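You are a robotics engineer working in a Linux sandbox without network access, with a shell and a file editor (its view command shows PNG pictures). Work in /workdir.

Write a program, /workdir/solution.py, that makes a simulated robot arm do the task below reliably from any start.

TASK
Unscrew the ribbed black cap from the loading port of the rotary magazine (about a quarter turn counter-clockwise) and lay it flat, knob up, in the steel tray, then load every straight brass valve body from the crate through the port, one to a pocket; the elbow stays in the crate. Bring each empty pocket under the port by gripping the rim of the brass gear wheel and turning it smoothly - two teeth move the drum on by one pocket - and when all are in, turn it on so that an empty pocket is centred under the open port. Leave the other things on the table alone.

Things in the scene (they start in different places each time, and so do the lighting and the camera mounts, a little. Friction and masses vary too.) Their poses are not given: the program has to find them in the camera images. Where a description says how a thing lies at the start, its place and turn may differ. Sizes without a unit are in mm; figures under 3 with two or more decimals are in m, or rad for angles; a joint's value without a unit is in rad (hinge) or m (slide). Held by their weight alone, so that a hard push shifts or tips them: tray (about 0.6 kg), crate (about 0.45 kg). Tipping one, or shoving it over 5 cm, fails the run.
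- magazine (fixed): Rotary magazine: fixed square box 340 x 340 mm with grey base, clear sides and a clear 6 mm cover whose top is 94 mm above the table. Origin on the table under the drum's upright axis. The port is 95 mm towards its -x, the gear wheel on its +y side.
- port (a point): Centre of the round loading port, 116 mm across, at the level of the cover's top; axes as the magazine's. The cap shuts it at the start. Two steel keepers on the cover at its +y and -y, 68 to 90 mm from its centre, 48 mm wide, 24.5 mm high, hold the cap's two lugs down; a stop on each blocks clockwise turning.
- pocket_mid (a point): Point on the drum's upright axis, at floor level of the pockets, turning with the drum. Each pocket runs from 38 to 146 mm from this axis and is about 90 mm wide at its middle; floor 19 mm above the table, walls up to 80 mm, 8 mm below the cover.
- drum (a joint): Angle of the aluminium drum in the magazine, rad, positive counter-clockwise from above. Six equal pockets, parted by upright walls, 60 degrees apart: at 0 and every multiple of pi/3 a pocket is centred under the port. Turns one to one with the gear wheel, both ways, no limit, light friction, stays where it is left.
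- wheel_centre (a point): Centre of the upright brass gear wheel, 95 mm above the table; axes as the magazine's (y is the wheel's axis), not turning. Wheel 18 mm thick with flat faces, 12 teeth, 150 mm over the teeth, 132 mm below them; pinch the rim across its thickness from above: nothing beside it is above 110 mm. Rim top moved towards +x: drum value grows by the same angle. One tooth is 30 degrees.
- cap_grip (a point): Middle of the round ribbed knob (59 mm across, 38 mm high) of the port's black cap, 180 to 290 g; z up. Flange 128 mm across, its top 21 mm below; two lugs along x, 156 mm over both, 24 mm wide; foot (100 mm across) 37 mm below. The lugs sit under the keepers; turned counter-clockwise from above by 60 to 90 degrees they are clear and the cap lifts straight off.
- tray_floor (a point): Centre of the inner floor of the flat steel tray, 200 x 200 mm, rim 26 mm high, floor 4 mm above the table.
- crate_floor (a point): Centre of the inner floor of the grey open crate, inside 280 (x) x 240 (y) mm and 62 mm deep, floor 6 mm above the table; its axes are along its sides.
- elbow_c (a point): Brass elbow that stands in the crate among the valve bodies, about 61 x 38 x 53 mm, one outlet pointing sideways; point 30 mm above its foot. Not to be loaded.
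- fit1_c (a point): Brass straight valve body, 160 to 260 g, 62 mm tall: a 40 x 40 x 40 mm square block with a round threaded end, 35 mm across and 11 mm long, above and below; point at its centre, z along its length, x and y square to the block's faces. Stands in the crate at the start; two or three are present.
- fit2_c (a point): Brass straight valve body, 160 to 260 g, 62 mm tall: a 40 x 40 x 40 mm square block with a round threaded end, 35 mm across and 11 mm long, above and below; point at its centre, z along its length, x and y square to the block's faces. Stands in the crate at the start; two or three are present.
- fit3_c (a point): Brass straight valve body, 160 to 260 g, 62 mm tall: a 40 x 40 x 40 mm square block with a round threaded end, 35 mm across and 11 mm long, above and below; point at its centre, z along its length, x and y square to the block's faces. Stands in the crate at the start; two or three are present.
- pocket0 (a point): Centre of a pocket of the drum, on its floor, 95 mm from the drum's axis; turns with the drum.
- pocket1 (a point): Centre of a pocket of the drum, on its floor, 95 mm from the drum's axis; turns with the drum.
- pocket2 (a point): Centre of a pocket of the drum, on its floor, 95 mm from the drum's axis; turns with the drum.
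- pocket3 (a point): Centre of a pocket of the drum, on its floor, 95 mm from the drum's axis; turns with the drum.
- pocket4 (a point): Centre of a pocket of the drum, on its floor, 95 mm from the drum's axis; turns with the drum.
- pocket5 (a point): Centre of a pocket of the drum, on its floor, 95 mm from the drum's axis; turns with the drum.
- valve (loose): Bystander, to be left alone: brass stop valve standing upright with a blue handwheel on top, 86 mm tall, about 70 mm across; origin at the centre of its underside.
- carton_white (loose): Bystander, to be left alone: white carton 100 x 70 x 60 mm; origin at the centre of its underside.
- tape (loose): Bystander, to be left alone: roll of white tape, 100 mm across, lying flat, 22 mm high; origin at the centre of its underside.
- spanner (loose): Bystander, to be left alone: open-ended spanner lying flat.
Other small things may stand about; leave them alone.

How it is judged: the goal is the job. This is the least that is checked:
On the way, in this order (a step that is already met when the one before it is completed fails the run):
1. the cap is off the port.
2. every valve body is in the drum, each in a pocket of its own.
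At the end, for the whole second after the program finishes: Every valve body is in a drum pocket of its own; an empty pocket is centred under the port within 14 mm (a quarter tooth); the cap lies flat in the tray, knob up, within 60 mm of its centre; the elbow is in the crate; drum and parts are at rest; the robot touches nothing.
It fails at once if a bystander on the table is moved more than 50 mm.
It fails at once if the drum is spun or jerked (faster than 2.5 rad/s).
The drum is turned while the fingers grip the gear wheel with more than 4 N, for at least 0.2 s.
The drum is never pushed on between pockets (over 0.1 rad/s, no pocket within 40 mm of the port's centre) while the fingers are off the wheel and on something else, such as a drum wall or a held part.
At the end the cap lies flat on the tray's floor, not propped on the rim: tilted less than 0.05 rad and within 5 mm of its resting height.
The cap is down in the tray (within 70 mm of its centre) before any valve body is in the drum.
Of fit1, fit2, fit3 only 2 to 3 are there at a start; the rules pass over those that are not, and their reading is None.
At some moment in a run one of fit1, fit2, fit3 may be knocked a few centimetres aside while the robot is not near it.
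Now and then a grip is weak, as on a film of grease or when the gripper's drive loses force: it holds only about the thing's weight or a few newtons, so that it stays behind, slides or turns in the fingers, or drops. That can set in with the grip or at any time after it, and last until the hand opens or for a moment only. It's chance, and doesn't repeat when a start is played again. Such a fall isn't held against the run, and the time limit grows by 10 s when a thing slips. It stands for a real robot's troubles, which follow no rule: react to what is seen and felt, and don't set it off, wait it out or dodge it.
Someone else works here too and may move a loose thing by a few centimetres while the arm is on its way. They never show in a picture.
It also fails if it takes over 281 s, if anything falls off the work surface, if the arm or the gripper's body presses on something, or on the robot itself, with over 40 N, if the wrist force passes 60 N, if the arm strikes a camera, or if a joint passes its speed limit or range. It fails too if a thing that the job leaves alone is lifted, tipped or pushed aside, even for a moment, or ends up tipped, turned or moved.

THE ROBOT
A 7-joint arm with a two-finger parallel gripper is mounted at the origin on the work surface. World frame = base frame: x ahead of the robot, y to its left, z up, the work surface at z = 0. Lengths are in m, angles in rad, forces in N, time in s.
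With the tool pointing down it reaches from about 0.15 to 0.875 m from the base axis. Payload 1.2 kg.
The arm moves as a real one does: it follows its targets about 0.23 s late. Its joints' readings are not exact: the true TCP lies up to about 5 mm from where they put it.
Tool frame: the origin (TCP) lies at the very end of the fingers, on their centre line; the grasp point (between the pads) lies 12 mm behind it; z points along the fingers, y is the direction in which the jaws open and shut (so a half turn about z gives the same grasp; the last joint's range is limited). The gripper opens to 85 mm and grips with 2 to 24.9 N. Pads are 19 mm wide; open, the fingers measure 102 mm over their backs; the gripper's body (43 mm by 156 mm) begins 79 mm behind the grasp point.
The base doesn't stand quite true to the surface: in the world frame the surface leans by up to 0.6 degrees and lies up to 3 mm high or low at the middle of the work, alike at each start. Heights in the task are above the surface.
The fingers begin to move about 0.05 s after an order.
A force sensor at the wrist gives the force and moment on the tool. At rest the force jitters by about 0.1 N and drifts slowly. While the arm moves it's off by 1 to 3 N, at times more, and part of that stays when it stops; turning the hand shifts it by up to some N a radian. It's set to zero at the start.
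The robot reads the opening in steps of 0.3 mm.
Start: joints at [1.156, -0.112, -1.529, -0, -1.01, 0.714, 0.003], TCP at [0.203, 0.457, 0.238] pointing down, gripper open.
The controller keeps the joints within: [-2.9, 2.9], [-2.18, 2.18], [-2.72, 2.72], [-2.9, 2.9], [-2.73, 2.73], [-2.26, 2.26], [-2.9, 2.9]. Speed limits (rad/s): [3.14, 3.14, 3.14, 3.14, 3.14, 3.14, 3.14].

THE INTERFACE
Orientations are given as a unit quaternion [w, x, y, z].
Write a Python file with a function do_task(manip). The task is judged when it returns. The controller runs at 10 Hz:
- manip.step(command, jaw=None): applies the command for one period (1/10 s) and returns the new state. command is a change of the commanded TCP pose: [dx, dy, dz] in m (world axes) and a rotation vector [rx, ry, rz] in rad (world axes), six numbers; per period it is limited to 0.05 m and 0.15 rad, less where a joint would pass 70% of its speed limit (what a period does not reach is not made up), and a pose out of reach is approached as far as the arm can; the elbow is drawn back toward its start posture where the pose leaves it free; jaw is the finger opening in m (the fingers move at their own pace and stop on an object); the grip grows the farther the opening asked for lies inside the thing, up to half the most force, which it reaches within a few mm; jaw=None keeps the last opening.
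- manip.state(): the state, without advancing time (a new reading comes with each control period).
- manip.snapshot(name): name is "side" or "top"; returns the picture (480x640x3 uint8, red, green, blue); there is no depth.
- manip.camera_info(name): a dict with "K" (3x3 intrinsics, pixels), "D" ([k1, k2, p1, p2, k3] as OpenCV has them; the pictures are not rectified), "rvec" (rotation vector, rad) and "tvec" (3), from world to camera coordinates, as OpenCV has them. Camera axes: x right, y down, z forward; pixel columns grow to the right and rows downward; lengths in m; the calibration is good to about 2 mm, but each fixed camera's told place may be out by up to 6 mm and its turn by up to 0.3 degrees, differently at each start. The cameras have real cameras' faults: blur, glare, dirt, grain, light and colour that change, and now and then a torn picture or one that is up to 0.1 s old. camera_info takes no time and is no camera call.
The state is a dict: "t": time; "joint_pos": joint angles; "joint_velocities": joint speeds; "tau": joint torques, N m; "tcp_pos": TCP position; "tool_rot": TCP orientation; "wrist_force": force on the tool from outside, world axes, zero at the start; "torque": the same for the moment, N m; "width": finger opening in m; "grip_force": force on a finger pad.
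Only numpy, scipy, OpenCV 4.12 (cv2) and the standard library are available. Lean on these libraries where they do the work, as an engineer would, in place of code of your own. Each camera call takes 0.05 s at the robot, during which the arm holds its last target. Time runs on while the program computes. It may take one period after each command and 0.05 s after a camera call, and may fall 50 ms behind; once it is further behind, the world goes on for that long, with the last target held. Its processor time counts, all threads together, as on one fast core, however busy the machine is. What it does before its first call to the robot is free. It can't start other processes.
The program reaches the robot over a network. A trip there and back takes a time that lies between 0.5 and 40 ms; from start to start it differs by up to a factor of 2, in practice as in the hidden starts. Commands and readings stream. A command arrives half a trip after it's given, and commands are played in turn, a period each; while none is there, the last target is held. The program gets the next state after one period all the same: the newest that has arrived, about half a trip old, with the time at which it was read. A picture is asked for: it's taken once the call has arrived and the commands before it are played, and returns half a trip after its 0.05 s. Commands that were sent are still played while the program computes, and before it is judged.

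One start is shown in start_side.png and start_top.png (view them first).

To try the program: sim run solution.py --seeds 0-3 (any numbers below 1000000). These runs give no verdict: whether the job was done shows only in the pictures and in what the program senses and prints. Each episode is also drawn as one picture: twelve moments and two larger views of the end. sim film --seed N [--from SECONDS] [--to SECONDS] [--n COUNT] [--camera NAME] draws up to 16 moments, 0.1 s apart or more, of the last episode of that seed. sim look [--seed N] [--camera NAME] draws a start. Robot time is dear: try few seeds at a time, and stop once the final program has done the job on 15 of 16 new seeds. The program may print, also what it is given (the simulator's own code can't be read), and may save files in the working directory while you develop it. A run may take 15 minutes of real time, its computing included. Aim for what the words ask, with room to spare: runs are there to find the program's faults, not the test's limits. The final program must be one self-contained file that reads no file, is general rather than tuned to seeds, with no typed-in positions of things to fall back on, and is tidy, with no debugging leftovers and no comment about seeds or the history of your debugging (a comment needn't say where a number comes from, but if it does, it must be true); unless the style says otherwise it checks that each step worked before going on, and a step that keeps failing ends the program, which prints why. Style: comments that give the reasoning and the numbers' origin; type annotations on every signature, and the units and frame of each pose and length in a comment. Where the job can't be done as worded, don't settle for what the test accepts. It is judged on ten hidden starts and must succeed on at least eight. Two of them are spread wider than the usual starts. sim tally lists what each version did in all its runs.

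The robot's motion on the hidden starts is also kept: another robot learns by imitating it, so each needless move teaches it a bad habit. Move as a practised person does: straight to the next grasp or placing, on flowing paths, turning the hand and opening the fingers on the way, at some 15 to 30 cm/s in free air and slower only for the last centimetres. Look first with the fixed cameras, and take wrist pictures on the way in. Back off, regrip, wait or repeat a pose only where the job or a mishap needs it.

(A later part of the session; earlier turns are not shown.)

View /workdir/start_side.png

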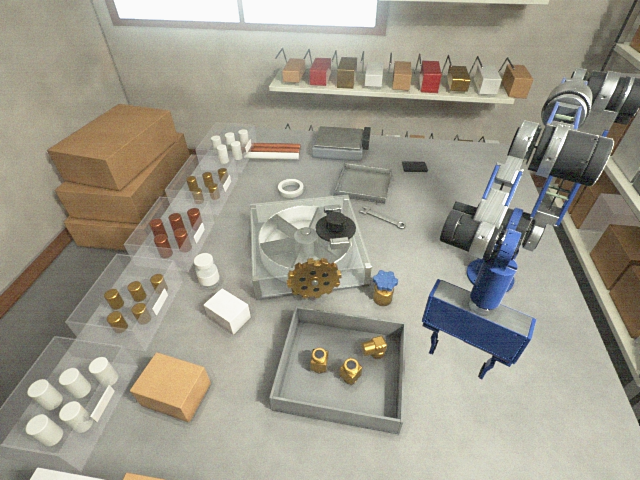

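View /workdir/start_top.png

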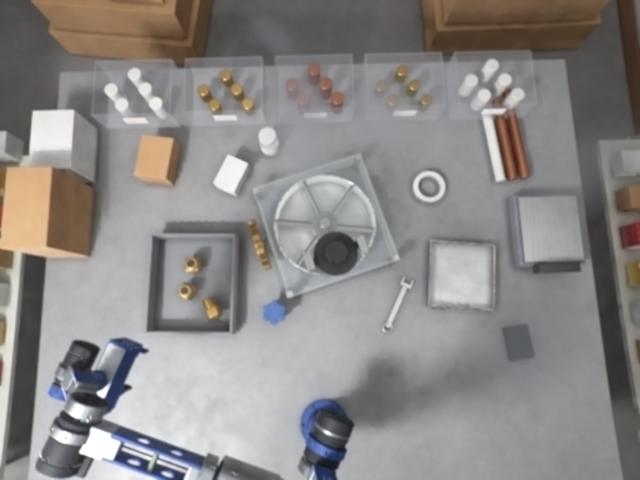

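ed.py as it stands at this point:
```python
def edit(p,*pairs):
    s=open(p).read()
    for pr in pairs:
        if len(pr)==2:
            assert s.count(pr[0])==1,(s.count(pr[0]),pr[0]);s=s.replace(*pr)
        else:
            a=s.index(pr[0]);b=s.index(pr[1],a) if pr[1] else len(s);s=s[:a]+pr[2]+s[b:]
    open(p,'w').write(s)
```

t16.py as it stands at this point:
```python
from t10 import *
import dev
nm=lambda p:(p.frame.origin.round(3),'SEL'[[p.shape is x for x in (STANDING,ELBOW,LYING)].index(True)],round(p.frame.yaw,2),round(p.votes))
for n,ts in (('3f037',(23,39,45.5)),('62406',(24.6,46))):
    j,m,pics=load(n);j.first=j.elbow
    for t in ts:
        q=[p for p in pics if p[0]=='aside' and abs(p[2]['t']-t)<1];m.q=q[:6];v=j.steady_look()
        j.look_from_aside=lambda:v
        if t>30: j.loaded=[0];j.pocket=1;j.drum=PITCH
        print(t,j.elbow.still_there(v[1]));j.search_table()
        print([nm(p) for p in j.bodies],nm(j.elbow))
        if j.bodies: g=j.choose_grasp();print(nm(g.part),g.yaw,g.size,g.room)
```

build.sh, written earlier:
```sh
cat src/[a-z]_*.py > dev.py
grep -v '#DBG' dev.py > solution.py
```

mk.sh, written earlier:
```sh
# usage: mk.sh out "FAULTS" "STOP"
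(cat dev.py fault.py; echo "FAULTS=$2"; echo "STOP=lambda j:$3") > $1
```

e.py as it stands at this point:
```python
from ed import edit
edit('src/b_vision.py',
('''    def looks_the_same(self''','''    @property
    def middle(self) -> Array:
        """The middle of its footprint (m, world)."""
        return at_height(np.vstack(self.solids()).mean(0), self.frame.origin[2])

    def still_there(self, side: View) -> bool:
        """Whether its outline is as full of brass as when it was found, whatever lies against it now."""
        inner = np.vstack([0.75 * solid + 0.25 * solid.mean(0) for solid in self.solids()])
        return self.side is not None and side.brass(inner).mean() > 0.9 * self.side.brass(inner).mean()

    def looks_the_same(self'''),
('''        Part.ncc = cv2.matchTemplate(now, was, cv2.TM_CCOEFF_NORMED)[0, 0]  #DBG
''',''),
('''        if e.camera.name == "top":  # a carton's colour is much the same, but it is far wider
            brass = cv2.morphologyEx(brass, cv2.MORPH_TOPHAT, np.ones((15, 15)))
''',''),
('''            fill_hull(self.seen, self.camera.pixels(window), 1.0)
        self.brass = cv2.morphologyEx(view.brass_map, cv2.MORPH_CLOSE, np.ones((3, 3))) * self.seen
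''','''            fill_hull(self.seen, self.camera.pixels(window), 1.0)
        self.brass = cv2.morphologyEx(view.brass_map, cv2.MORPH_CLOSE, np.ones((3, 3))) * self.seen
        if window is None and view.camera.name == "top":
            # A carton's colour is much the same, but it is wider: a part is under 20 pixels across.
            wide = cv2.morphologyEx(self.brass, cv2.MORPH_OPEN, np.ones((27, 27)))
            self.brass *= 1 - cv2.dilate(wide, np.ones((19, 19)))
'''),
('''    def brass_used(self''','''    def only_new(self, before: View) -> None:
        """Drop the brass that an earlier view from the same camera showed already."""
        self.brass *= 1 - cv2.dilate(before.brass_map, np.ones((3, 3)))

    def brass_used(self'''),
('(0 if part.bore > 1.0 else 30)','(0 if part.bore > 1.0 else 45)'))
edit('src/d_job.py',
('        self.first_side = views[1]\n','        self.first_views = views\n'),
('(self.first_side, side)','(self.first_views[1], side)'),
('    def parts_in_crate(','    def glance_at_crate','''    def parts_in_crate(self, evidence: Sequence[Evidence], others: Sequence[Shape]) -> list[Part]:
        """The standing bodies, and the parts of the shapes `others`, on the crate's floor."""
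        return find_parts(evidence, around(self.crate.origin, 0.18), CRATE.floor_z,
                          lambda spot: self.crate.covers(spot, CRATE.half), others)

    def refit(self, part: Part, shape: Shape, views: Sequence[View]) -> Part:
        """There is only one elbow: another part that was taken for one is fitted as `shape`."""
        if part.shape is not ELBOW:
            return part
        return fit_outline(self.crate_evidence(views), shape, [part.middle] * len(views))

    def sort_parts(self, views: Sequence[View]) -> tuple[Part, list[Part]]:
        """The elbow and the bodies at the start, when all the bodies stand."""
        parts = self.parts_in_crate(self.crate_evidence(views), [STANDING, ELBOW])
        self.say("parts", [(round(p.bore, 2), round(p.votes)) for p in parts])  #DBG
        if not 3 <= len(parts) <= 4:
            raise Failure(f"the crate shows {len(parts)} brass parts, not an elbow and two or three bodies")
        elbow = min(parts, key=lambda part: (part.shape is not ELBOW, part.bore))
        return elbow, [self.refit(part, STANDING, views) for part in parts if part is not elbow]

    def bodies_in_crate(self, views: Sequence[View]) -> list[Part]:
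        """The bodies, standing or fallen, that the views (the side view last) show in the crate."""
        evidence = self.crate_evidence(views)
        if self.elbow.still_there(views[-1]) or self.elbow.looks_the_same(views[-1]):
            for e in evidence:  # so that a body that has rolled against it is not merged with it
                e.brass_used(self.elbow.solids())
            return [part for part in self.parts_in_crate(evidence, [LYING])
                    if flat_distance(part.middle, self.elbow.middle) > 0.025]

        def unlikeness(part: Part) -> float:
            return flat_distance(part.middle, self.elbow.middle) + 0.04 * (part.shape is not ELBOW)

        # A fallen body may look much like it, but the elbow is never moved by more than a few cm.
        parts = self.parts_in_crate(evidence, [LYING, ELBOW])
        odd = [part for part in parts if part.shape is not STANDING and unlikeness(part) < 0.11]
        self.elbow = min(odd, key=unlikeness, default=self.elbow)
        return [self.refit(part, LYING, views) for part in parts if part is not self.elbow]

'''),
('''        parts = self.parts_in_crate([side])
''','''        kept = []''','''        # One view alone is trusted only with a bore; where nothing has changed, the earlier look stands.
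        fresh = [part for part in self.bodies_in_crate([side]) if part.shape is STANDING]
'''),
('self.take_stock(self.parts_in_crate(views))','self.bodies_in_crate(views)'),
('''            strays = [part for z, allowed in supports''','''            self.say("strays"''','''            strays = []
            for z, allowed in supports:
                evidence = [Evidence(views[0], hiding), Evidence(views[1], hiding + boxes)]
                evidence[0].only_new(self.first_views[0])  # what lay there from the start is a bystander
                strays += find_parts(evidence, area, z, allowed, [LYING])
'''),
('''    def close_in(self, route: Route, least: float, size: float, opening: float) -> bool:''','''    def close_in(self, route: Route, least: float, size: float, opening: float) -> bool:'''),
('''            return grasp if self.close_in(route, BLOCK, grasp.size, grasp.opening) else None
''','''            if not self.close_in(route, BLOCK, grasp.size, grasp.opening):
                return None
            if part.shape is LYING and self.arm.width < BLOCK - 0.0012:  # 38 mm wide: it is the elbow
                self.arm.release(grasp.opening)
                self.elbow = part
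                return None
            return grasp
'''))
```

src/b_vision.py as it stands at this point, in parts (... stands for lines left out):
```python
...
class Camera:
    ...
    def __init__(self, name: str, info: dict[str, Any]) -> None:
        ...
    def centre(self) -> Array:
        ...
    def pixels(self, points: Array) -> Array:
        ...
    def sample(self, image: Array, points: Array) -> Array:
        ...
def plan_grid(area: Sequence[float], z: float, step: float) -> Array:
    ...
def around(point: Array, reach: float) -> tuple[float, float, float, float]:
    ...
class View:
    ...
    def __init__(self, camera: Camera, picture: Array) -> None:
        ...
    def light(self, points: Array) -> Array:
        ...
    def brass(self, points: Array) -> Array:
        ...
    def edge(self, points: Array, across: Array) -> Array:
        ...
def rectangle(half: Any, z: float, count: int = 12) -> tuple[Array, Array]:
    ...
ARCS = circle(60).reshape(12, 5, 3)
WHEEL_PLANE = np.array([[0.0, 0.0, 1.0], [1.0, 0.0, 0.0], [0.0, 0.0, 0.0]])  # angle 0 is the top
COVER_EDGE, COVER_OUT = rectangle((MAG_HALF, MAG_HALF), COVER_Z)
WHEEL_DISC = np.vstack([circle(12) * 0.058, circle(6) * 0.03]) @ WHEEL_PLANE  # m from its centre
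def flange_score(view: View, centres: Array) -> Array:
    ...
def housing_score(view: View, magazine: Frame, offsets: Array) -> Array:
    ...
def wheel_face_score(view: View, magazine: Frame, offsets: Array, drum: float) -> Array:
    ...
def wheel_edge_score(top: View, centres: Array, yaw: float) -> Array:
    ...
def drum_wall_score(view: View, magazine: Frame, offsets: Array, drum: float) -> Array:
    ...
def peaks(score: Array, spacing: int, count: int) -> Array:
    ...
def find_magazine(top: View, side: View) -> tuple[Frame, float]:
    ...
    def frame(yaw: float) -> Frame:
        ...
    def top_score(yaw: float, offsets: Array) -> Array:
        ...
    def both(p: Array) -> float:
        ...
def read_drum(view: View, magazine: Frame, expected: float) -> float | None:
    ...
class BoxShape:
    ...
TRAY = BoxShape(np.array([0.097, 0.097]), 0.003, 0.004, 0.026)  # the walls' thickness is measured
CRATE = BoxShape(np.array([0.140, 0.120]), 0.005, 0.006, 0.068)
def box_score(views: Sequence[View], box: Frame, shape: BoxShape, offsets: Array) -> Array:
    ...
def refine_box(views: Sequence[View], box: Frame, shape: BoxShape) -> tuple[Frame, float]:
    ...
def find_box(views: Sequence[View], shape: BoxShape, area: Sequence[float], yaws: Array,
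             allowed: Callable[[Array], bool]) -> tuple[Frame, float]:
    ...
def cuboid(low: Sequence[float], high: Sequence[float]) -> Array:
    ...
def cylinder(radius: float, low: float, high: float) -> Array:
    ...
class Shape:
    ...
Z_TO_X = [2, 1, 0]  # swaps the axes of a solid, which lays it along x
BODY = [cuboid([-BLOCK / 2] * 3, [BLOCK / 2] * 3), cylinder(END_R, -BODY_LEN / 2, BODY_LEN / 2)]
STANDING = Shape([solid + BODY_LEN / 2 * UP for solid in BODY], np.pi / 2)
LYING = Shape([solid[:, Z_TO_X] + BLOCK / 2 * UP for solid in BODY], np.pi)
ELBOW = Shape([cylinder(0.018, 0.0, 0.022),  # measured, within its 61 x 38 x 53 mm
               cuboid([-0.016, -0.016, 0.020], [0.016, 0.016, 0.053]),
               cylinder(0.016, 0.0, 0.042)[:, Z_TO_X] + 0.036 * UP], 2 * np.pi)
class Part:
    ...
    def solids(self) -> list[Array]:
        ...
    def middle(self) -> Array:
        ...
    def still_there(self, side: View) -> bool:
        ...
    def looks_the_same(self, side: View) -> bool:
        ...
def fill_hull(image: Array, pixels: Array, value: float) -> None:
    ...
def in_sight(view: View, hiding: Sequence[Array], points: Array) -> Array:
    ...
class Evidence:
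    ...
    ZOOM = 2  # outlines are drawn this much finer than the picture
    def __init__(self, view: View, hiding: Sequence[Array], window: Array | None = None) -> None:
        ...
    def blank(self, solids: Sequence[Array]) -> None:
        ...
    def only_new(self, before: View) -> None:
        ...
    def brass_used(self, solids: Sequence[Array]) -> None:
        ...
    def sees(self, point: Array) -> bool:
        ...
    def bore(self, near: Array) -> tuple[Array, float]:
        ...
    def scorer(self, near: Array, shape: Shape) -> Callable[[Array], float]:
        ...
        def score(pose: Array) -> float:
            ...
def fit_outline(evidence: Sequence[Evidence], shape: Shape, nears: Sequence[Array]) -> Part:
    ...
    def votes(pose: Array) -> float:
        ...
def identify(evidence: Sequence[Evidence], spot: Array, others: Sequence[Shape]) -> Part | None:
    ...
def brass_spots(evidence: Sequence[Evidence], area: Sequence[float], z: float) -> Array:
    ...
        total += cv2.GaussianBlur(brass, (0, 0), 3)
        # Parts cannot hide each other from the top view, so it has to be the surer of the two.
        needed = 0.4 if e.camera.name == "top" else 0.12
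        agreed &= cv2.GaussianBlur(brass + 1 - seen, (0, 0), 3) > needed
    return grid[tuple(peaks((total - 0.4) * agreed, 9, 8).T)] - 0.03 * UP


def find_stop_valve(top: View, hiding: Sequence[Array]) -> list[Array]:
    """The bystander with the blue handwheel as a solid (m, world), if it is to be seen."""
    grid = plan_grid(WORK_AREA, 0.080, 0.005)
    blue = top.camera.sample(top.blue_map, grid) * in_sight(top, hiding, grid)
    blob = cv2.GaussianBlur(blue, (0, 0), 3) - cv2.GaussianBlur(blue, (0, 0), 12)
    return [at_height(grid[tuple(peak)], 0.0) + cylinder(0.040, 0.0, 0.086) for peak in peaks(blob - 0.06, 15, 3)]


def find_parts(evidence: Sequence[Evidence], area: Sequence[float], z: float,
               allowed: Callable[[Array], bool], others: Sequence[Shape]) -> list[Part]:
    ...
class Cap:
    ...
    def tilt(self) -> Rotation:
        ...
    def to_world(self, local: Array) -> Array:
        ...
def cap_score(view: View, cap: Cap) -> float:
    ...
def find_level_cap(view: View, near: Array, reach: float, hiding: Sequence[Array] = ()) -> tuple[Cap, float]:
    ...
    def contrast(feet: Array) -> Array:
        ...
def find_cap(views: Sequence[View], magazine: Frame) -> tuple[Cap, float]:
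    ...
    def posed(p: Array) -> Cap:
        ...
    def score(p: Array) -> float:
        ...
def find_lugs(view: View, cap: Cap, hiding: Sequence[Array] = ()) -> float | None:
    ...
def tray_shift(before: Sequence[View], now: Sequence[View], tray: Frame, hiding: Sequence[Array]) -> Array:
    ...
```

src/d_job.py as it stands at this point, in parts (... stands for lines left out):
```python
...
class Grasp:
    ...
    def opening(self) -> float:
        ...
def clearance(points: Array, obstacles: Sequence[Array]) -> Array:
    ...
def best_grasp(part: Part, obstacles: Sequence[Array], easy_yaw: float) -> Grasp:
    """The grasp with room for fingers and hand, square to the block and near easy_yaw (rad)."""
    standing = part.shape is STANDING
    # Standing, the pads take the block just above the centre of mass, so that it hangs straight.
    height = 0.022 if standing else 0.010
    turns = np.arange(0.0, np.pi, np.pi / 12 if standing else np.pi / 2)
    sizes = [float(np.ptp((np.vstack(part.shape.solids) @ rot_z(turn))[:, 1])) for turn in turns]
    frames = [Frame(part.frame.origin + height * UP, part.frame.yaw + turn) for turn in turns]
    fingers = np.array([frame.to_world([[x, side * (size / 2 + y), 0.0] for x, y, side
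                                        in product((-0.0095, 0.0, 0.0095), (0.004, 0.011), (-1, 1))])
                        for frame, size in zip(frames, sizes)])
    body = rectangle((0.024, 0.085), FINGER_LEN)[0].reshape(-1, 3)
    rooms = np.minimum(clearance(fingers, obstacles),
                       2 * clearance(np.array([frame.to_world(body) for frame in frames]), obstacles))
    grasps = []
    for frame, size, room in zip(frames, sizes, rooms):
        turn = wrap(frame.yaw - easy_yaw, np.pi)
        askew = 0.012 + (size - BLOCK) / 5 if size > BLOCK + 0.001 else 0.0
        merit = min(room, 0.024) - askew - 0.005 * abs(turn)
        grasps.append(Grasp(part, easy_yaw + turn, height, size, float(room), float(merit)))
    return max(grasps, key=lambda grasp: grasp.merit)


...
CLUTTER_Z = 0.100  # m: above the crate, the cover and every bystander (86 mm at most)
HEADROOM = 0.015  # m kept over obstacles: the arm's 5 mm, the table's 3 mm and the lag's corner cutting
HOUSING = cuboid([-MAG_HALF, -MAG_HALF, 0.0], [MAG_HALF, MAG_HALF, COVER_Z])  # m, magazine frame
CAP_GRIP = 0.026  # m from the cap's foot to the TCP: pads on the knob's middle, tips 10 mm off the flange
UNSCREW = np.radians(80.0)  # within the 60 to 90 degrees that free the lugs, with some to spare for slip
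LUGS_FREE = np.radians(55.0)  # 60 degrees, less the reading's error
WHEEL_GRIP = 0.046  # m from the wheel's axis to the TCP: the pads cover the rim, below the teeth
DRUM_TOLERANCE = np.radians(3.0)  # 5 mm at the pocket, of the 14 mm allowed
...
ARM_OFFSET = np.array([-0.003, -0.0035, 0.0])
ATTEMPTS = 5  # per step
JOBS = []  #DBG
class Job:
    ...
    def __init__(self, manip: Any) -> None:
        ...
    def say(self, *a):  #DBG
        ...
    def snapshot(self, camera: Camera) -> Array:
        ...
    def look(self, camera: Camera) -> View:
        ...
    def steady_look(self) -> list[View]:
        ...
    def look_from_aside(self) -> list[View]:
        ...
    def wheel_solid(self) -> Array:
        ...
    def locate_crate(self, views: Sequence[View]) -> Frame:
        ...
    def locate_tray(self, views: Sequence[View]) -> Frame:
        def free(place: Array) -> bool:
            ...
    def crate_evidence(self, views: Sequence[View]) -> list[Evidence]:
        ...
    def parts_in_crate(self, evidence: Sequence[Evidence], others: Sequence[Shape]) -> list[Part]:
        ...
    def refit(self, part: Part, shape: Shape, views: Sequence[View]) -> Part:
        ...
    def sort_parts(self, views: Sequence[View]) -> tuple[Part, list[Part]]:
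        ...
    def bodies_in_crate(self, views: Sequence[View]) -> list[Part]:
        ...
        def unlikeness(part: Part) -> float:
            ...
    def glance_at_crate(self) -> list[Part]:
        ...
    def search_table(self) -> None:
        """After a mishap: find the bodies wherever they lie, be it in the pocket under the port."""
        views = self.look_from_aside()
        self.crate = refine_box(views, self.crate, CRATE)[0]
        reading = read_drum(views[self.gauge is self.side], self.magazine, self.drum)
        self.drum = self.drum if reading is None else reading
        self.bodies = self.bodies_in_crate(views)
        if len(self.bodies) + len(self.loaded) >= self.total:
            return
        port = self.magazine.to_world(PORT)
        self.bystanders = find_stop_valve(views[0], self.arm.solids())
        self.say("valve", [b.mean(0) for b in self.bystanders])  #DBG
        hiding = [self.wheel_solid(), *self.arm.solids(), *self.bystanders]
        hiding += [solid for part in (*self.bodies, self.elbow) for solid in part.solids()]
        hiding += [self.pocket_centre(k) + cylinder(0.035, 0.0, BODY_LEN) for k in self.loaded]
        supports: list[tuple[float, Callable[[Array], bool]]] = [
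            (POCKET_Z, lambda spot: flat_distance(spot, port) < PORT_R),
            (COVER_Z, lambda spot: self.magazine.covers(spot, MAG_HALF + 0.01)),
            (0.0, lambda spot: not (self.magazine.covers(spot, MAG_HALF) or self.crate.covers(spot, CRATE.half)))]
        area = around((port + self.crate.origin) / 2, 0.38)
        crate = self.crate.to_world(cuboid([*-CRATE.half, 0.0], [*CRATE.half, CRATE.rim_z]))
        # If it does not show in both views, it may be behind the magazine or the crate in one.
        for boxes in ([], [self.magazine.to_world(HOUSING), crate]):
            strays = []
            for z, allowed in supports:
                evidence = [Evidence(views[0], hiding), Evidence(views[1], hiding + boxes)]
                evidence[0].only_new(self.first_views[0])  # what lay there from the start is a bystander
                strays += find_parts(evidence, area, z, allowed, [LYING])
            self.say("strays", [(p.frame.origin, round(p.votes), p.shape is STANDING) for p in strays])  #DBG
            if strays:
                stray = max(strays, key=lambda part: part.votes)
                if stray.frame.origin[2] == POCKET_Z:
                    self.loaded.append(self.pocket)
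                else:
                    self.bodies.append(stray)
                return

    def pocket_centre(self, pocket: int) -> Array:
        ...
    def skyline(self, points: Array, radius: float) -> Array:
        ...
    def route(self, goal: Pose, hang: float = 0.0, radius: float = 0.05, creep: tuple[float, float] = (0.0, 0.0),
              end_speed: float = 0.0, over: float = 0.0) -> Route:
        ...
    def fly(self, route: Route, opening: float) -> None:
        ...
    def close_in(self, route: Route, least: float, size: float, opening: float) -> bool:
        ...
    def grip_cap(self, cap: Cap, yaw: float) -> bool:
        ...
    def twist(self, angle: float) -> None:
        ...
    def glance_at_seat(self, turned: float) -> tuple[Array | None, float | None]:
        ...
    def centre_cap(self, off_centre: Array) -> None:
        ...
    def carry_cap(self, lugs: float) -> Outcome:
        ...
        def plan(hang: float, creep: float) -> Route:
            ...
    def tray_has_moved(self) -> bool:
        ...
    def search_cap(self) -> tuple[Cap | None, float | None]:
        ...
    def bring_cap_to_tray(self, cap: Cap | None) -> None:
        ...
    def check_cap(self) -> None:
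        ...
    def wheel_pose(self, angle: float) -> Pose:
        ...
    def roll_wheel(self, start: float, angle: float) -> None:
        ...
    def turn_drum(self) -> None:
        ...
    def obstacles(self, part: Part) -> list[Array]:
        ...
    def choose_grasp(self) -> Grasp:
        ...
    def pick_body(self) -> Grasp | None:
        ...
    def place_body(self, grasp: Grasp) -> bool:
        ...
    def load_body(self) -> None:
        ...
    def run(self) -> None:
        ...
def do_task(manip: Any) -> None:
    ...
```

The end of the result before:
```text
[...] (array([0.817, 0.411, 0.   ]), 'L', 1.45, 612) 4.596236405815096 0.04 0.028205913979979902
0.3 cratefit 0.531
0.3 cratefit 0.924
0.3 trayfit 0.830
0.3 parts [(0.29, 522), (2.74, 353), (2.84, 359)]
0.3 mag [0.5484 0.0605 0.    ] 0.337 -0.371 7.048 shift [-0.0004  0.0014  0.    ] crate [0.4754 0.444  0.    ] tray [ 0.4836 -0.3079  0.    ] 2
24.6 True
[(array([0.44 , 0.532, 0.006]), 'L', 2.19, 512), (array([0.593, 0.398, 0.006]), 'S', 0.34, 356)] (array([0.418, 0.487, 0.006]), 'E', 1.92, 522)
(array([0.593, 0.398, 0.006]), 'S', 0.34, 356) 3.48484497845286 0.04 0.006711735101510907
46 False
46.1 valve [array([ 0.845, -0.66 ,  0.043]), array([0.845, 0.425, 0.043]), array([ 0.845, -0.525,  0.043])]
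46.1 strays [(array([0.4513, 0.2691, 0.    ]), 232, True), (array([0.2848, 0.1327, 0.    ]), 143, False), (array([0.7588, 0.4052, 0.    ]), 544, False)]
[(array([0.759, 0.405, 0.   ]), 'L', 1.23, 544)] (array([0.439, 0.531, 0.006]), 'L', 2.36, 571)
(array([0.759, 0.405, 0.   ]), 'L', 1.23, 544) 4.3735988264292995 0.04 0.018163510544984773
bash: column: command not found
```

```bash
cd /workdir && cat > e.py <<'E'
from ed import edit
edit('src/b_vision.py',
('def find_stop_valve(top: View, hiding','def find_stop_valve(top: View, area: Sequence[float], hiding'),
('as a solid (m, world), if it is to be seen."""\n    grid = plan_grid(WORK_AREA, 0.080','as a solid (m, world), if it is to be seen in area."""\n    grid = plan_grid(area, 0.080'))
edit('src/d_job.py',
('''                evidence[0].only_new(self.first_views[0])  # what lay there from the start is a bystander
''','''                for e, first in zip(evidence, self.first_views):
                    e.only_new(first)  # what lay there from the start is a bystander
'''),
('''        area = around((port + self.crate.origin) / 2, 0.38)
''',''),
('''        self.bystanders = find_stop_valve(views[0], self.arm.solids())
''','''        area = around((port + self.crate.origin) / 2, 0.35)
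        self.bystanders = find_stop_valve(views[0], area, self.arm.solids())
'''))
E
python3 e.py; sh build.sh
python3 t16.py | grep -A3 '^4[56]';  python3 t12.py | sed 's/mag.*crate//' | cut -c1-200 
```

```text
45.5 True
45.5 valve [array([0.3373, 0.1332, 0.043 ]), array([0.6923, 0.4432, 0.043 ]), array([0.4273, 0.0032, 0.043 ])]
45.5 strays [(array([0.4402, 0.0808, 0.    ]), 292, False)]
[(array([0.444, 0.272, 0.006]), 'L', 0.65, 435), (array([0.44 , 0.081, 0.   ]), 'L', 2.05, 292)] (array([0.476, 0.357, 0.006]), 'E', 1.24, 385)
(array([0.44 , 0.081, 0.   ]), 'L', 2.05, 292) 2.0451170822973093 0.04 -0.023978458887972308
0.3 cratefit 0.531
--
46 False
46.1 valve [array([0.8136, 0.3615, 0.043 ]), array([0.8136, 0.5165, 0.043 ]), array([0.6336, 0.4415, 0.043 ])]
46.1 strays [(array([0.4513, 0.2691, 0.    ]), 232, True)]
[(array([0.451, 0.269, 0.   ]), 'S', 1.01, 232)] (array([0.439, 0.531, 0.006]), 'L', 2.36, 571)
(array([0.451, 0.269, 0.   ]), 'S', 1.01, 232) 4.154893254371041 0.04 -0.026517658891955315
g_0  ['0.47', '0.89'] tray 0.47,-0.43 0.68 n3 g3 same3 elbow b0.29 v434 E bodies 2.6/263 2.5/312 2.6/282 room28 np4
g_1  ['0.96', '0.50'] tray 0.41,-0.37 0.78 n3 g3 same3 elbow b0.27 v598 E bodies 2.8/328 2.7/345 2.8/372 room42 np4
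g_10  ['0.94', '0.46'] tray 0.55,-0.38 0.62 n2 g2 same2 elbow b0.67 v436 E bodies 2.6/300 2.5/304 room45 np3
g_11  ['0.44', '0.79'] tray 0.52,-0.42 0.60 n3 g3 same3 elbow b0.33 v388 E bodies 2.6/290 2.5/267 2.7/305 room34 np4
g_12  ['0.47', '0.93'] tray 0.48,-0.31 0.84 n2 g2 same2 elbow b0.23 v519 E bodies 2.7/355 2.8/359 room27 np3
g_13  ['0.86', '0.44'] tray 0.51,-0.41 0.75 n3 g3 same3 elbow b0.09 v391 E bodies 2.8/326 2.9/295 2.9/313 room29 np4
g_14  ['0.46', '1.02'] tray 0.42,-0.37 0.80 n3 g3 same3 elbow b0.77 v250 E bodies 2.5/318 2.1/294 1.5/158 room37 np4
g_15  ['0.57', '0.91'] tray 0.40,-0.45 0.81 n2 g2 same2 elbow b0.28 v397 E bodies 2.8/360 2.9/348 room26 np3
g_2  ['1.09', '0.50'] tray 0.42,-0.36 0.81 n3 g3 same3 elbow b0.53 v390 E bodies 3.0/335 3.0/346 3.0/336 room52 np4
g_3  ['1.01'] tray 0.56,-0.45 0.89 n2 g2 same2 elbow b0.54 v521 E bodies 2.5/333 2.7/317 room33 np3
g_4  ['0.94', '0.49'] tray 0.58,-0.44 0.71 n2 g2 same2 elbow b0.23 v388 E bodies 2.8/317 2.8/329 room25 np3
g_5  ['0.83', '0.45'] tray 0.41,-0.40 0.84 n2 g2 same2 elbow b0.19 v470 E bodies 2.4/338 2.9/338 room35 np3
g_6  ['0.44', '0.88'] tray 0.49,-0.41 0.59 n2 g2 same2 elbow b0.38 v543 E bodies 2.7/362 2.8/377 room24 np3
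g_7  ['1.06', '0.44'] tray 0.54,-0.45 0.69 n3 g3 same3 elbow b0.04 v462 E bodies 2.9/360 2.8/343 2.9/335 room29 np4
g_8  ['0.88'] tray 0.56,-0.42 0.65 n2 g2 same2 elbow b0.28 v457 E bodies 2.9/334 2.9/327 room32 np3
g_9  ['0.48', '0.90'] tray 0.39,-0.46 0.70 n2 g2 same2 elbow b0.56 v304 E bodies 2.8/283 2.8/241 room52 np3
h_008c45  ['1.05', '0.46'] tray 0.43,-0.34 0.84 n2 g2 same2 elbow b0.63 v231 E bodies 1.8/325 1.5/121 room36 np3
h_0ea15a  ['1.00', '0.40'] tray 0.39,-0.36 0.71 n3 g3 same3 elbow b0.27 v495 E bodies 2.7/331 2.8/317 2.9/326 room42 np4
h_2e32cb  ['0.48', '0.87'] tray 0.45,-0.47 0.70 n2 g2 same2 elbow b0.30 v499 E bodies 2.9/352 2.8/313 room37 np3
h_2ff25c  ['0.80', '0.48'] tray 0.53,-0.38 0.63 n3 g3 same3 elbow b0.29 v350 E bodies 2.8/355 2.8/359 2.8/356 room33 np4
h_370d0d  ['0.52', '0.90'] tray 0.54,-0.36 0.75 n2 g2 same2 elbow b0.68 v479 E bodies 2.8/320 2.7/294 room31 np3
h_3de55d  ['0.51', '0.79'] tray 0.37,-0.38 0.79 n3 g3 same3 elbow b0.46 v328 E bodies 2.6/161 2.4/74 2.8/131 room34 np4
h_40af11  ['0.50', '1.10'] tray 0.49,-0.33 0.63 n3 g3 same3 elbow b0.40 v484 E bodies 2.9/337 2.9/303 2.9/359 room33 np4
h_4711d5  ['0.94', '0.44'] tray 0.53,-0.42 0.66 n3 g3 same3 elbow b0.18 v358 E bodies 2.5/243 2.3/99 2.3/86 room24 np4
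h_50d7fa  ['1.06', '0.46'] tray 0.45,-0.39 0.84 n2 g2 same2 elbow b0.25 v485 E bodies 2.9/369 2.9/378 room40 np3
h_568a51  ['0.95', '0.53'] tray 0.46,-0.44 0.82 n2 g2 same2 elbow b0.27 v532 E bodies 2.9/369 2.8/400 room37 np3
h_56c7af  ['0.43', '0.93'] tray 0.40,-0.44 0.76 n3 g3 same3 elbow b0.47 v334 E bodies 2.3/256 2.2/158 2.4/166 room52 np4
h_5b36d1  ['0.87', '0.50'] tray 0.55,-0.33 0.72 n2 g2 same2 elbow b0.18 v559 E bodies 2.8/348 2.9/317 room41 np3
h_5b72d8  ['0.48', '0.90'] tray 0.53,-0.33 0.60 n3 g3 same3 elbow b0.47 v406 E bodies 1.8/135 1.7/119 1.5/227 room24 np4
h_5ba68b  ['0.44', '0.90'] tray 0.56,-0.42 0.87 n2 g2 same2 elbow b0.72 v491 E bodies 2.6/330 2.6/316 room38 np3
h_641020  ['1.01', '0.44'] tray 0.54,-0.45 0.62 n2 g2 same2 elbow b0.36 v419 E bodies 2.8/323 2.8/332 room29 np3
h_6717f8  ['0.91', '0.44'] tray 0.39,-0.38 0.65 n2 g2 same2 elbow b0.34 v425 E bodies 2.8/314 2.9/344 room54 np3
h_692b8b  ['0.52', '0.93'] tray 0.44,-0.42 0.88 n3 g3 same3 elbow b0.22 v423 E bodies 2.6/300 2.6/301 2.8/323 room40 np4
h_721163  ['0.47', '0.96'] tray 0.50,-0.47 0.79 n2 g2 same2 elbow b0.11 v406 E bodies 2.7/307 2.9/336 room25 np3
h_799dda  ['0.90', '0.54'] tray 0.54,-0.40 0.77 n3 g3 same3 elbow b0.42 v536 E bodies 2.3/376 2.8/333 2.7/385 room32 np4
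h_7a250f  ['1.02', '0.46'] tray 0.55,-0.40 0.72 n3 g3 same3 elbow b0.66 v450 E bodies 2.6/319 2.6/312 2.7/324 room31 np4
h_7b5504  ['1.00', '0.51'] tray 0.47,-0.44 0.80 n2 g2 same2 elbow b0.49 v466 E bodies 2.8/347 2.8/339 room35 np3
h_8590ac  ['1.01', '0.44'] tray 0.40,-0.45 0.79 n3 g3 same3 elbow b0.31 v489 E bodies 2.8/302 2.7/292 2.7/319 room32 np4
h_866b66  ['0.48', '0.97'] tray 0.45,-0.44 0.95 n2 g2 same2 elbow b0.30 v412 E bodies 2.8/321 2.8/341 room46 np3
h_8ab01d  ['0.94', '0.49'] tray 0.46,-0.36 0.82 n2 g2 same2 elbow b0.50 v459 E bodies 2.8/354 2.9/347 room26 np3
h_963067  ['0.92', '0.47'] tray 0.49,-0.45 0.81 n2 g2 same2 elbow b0.30 v418 E bodies 2.7/274 2.8/303 room32 np3
h_9fdb16  ['0.47', '0.95'] tray 0.48,-0.44 0.86 n2 g2 same2 elbow b0.63 v99 E bodies 1.0/101 1.9/60 room27 np3
h_a7e2f2  ['0.46', '0.79'] tray 0.57,-0.40 0.72 n3 g3 same3 elbow b0.16 v403 E bodies 2.7/285 2.7/301 2.7/300 room22 np4
h_b04e0b  ['0.48', '0.90'] tray 0.52,-0.37 0.54 n2 g2 same2 elbow b0.21 v413 E bodies 2.9/338 2.9/373 room30 np3
h_b95298  ['0.49', '0.90', '0.90'] tray 0.41,-0.33 0.80 n3 g3 same3 elbow b0.35 v434 E bodies 1.7/314 2.2/366 2.5/342 room48 np4
h_c6a6ae  ['0.96', '0.49'] tray 0.43,-0.44 0.84 n2 g2 same2 elbow b0.37 v427 E bodies 2.5/283 2.7/305 room34 np3
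h_c94824  ['1.02', '0.43'] tray 0.39,-0.29 0.68 n3 g3 same3 elbow b0.21 v375 E bodies 2.4/309 2.5/296 2.3/278 room33 np4
h_d33b72  ['0.51', '1.06'] tray 0.55,-0.46 0.82 n2 g2 same2 elbow b0.31 v397 E bodies 2.8/288 2.7/300 room44 np3
h_e875ce  ['1.17', '0.47'] tray 0.38,-0.43 0.84 n2 g2 same2 elbow b0.38 v522 E bodies 2.8/337 2.9/326 room40 np3
h_edf0f1  ['0.40', '0.92'] tray 0.60,-0.34 0.51 n3 g3 same3 elbow b0.46 v370 E bodies 2.1/264 2.7/310 2.7/301 room30 np4
h_f1ad3c  ['0.42', '0.97'] tray 0.49,-0.32 0.82 n2 g2 same2 elbow b0.43 v475 E bodies 2.7/309 2.8/304 room34 np3
h_f6040e  ['0.87', '0.46'] tray 0.58,-0.42 0.90 n2 g2 same2 elbow b0.36 v471 E bodies 2.8/318 2.8/291 room37 np3
h_f986c4  ['0.48', '0.93'] tray 0.41,-0.41 0.63 n3 g3 same3 elbow b0.16 v486 E bodies 2.4/333 1.9/291 2.6/309 room34 np4
h_f9b82f  ['0.42', '0.93'] tray 0.57,-0.43 0.68 n2 g2 same2 elbow b0.31 v483 E bodies 2.5/288 2.4/278 room27 np3
h_fc8e22  ['0.47', '0.86'] tray 0.39,-0.47 0.88 n2 g2 same2 elbow b0.30 v462 E bodies 2.7/305 2.7/288 room44 np3
h_feb81b  ['0.51', '0.86'] tray 0.42,-0.43 0.94 n2 g2 same2 elbow b0.35 v448 E bodies 2.9/285 2.8/307 room33 np3
```

```bash
cd /workdir && sed -i 's|turns = np.arange(0.0, np.pi, np.pi / 12 if standing else np.pi / 2)|turns = np.arange(0.0, np.pi, np.pi / 12)|' src/d_job.py && sh build.sh && python3 t16.py | grep -A4 '^45.5 T' ; sh mk.sh f1.py "[('toport',lambda j,p:p[2]>.10,3),('toport',lambda j,p:len(j.loaded)==1 and j.magazine.covers(p,.19) and p[2]>.13,3)]" "False" && time sim run f1.py --seeds 12-13 2>&1 | cut -c1-230
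```

```text
45.5 True
45.5 valve [array([0.3373, 0.1332, 0.043 ]), array([0.6923, 0.4432, 0.043 ]), array([0.4273, 0.0032, 0.043 ])]
45.5 strays [(array([0.4402, 0.0808, 0.    ]), 292, False)]
[(array([0.444, 0.272, 0.006]), 'L', 0.65, 435), (array([0.44 , 0.081, 0.   ]), 'L', 2.05, 292)] (array([0.476, 0.357, 0.006]), 'E', 1.24, 385)
(array([0.44 , 0.081, 0.   ]), 'L', 2.05, 292) 2.0451170822973093 0.04 -0.023978458887972308
seed 12: ran (57.25 s, 0.7 s of it while the program computed)
  peaks (forces smoothed over 0.04 s; joint_speed as a share of its limit): {'wrist_N': 15.25, 'joint_speed': 0.41}; upsets: ['fit2 knocked at 15.7 s']
  printed:
    0.7 cratefit 0.531
    0.8 cratefit 0.924
    0.9 trayfit 0.830
    0.9 parts [(0.29, 522), (2.74, 353), (2.84, 359)]
    0.9 mag [0.5484 0.0605 0.    ] 0.337 -0.371 7.048 shift [-0.0004  0.0014  0.    ] crate [0.4754 0.444  0.    ] tray [ 0.4836 -0.3079  0.    ] 2
    5.1 grip 0.059 12.450
    7.2 seat [0.0031 0.0027 0.    ] 0.186 0.175 lugs None 0.067
    7.2 centre [-0.0056 -0.0065  0.1135] [-0.0023 -0.0054  0.    ]
    7.9 snag [ -0.1255   1.483  -13.0586] [-0.6027 -0.2246 -0.0002]
    10.3 tray [0. 0. 0.] (np.float32(7.0882044), np.float32(7.0882044), array([0, 0]))
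    11.8 cap down Outcome.DONE 0.004
    16.1 grip 0.018 12.412
    16.1 offset -5.435
    17.4 drum -0.285 0.852
    17.7 cap check [0.0022 0.0045 0.004 ] 0.301
    17.8 seen 2
    17.8 grasp [0.4958 0.486  0.006 ] 176.955 0.040 0.036 True
    19.4 last [(array([0., 0., 0.]), 0)] 2 2
    21.0 grip 0.041 12.090
    21.8 FAULT toport [0.4944 0.4805 0.1205]
    22.3 body down Outcome.LOST 0.151 0.035
    22.6 seen 1
    24.7 grasp [0.5924 0.3979 0.006 ] 199.904 0.040 0.007 True
    26.8 last [(array([0., 0., 0.]), 0)] 2 2
    28.2 grip 0.040 12.435
    28.8 body down Outcome.LOST 0.036 0.028
    29.1 seen 2
    29.1 grasp [0.5924 0.3979 0.006 ] 199.904 0.040 0.007 True
    29.4 last [(array([0., 0., 0.]), 0)] 2 2
    30.9 grip 0.040 12.422
    34.8 body down Outcome.CONTACT 0.001 0.040
    38.1 grip 0.018 12.388
    38.1 offset -5.598
    40.3 mid 23.620 0.770
    40.4 drum 59.404 0.797
    40.6 seen 1
    40.6 grasp [0.4369 0.5218 0.006 ] 226.883 0.069 0.007 False
    42.5 last [(array([0., 0., 0.]), 0)] 1 1
    44.2 grip 0.066 12.006
    46.4 FAULT toport [0.449  0.2006 0.2013]
    47.1 body down Outcome.LOST 0.134 0.034
    47.3 seen 0
    49.1 valve [array([0.8136, 0.358 , 0.043 ]), array([0.8136, 0.518 , 0.043 ]), array([0.4986, 0.198 , 0.043 ])]
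    49.1 strays [(array([0.4235, 0.1843, 0.094 ]), 77, False)]
    49.1 grasp [0.4235 0.1843 0.094 ] 259.009 0.068 0.026 False
    52.1 grip 0.068 12.450
    55.2 body down Outcome.CONTACT 0.001 0.068
    stopped: the empty hand ran into something on its way
    log f5146
seed 13: stopped at 62.38 s: the program stopped with an error, or used up its computing time (62.38 s, 0.91 s of it while the program computed)
  peaks (forces smoothed over 0.04 s; joint_speed as a share of its limit): {'wrist_N': 11.44, 'joint_speed': 0.7}; upsets: ['tray was moved 32 mm at 8.9 s', 'fit1 knocked at 54.2 s']
  printed:
    Traceback (most recent call last):
      File "/workdir/f1.py", line 1712, in do_task
        _do(W())
        ~~~^^^^^
      File "/workdir/f1.py", line 1691, in do_task
        job.run()
        ~~~~~~~^^
      File "/workdir/f1.py", line 1676, in run
        self.load_body()
        ~~~~~~~~~~~~~~^^
      File "/workdir/f1.py", line 1656, in load_body
        self.search_table()
        ~~~~~~~~~~~~~~~~~^^
      File "/workdir/f1.py", line 1222, in search_table
        views = self.look_from_aside()
      File "/workdir/f1.py", line 1125, in look_from_aside
        route = self.route(Pose(lookout, pointing_down(self.arm.yaw)), hang=0.045)  # over what fell, too
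      File "/workdir/f1.py", line 1283, in route
        return schedule(points[:1], points[:20], points[20:], start.rot, turn, creep, end_speed)
      File "/workdir/f1.py", line 850, in schedule
        limit[flying] = np.minimum(limit[flying], np.ptp(s[flying]) / max(turn_time, DT))
                                   ~~~~~^^^^^^^^
    IndexError: boolean index did not match indexed array along axis 0; size of axis is 2 but size of corresponding boolean axis is 1
    0.7 cratefit 0.867
    0.8 cratefit 0.462
    0.9 trayfit 0.754
    0.9 parts [(2.8, 326), (2.88, 295), (2.86, 313), (0.09, 391)]
    0.9 mag [ 0.548  -0.0908  0.    ] -0.026 0.278 7.280 shift [0.0039 0.0022 0.    ] crate [0.4476 0.3071 0.    ] tray [ 0.5149 -0.4108  0.    ] 3
    5.4 grip 0.059 12.496
    7.5 seat [-0.0006 -0.      0.    ] 0.465 0.323 lugs 76.501 0.623
    7.5 centre [-0.003  -0.0031  0.1134] [-0.003  -0.0031  0.    ]
    9.7 tray [-0.0161 -0.028   0.    ] (np.float32(3.103497), np.float32(-0.52320194), array([-12, -30]))
    11.8 cap down Outcome.DONE 0.002
    16.1 grip 0.018 12.438
    16.1 offset -3.456
    17.3 drum 0.706 0.818
    17.6 cap check [ 0.0009 -0.0031  0.004 ] 0.281
    17.6 seen 3
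    17.6 grasp [0.4719 0.2628 0.006 ] 199.274 0.040 0.030 True
    19.1 last [(array([0., 0., 0.]), 0)] 3 3
    20.7 grip 0.040 12.253
    21.4 FAULT toport [0.4693 0.2598 0.1023]
    21.9 body down Outcome.LOST 0.148 0.033
    22.1 seen 2
    23.9 grasp [0.3766 0.2378 0.006 ] 118.854 0.040 0.026 True
    25.6 last [(array([0., 0., 0.]), 0)] 3 3
    27.1 grip 0.041 12.119
    30.9 body down Outcome.CONTACT 0.001 0.041
    34.2 grip 0.018 12.449
    34.2 offset -3.827
    36.3 mid 23.980 0.739
    36.4 drum 59.118 0.797
    36.6 seen 2
    36.6 grasp [0.3922 0.3361 0.006 ] 155.836 0.040 0.016 True
    38.6 last [(array([ 0.0502, -0.0168,  0.    ]), -19), (array([0., 0., 0.]), 0)] 2 2
    40.1 grip 0.041 11.987
    42.1 FAULT toport [0.4256 0.0826 0.1688]
    42.6 body down Outcome.LOST 0.123 0.034
    42.9 seen 1
    44.5 valve [array([0.2953, 0.0844, 0.043 ]), array([0.7953, 0.3694, 0.043 ]), array([0.6403, 0.4544, 0.043 ])]
    44.5 strays []
    44.5 strays []
    44.5 grasp [0.4454 0.3186 0.006 ] 211.395 0.062 0.029 False
    46.5 last [(array([0., 0., 0.]), 0)] 1 1
    48.2 grip 0.062 12.421
    52.2 body down Outcome.CONTACT 0.001 0.062
    56.4 grip 0.018 12.447
    56.4 offset -3.763
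    58.5 mid 81.634 0.730
    58.6 drum 117.813 0.807
    58.8 seen 0
    61.6 valve [array([0.7953, 0.3694, 0.043 ]), array([0.6453, 0.4294, 0.043 ]), array([0.5503, 0.1694, 0.043 ])]
    61.6 strays []
    61.7 strays []
    61.7 seen 0
    62.2 valve [array([0.7953, 0.3694, 0.043 ]), array([0.5503, 0.1694, 0.043 ]), array([0.6453, 0.4194, 0.043 ])]
    62.3 strays []
    62.3 strays []
    62.4 seen 0
    log d80cc
seed 12 drawn, picture: /workdir/pics/film_71_12.png
seed 13 drawn, picture: /workdir/pics/film_71_13.png
2 run

real	4m8.948s
user	0m0.091s
sys	0m0.005s
```

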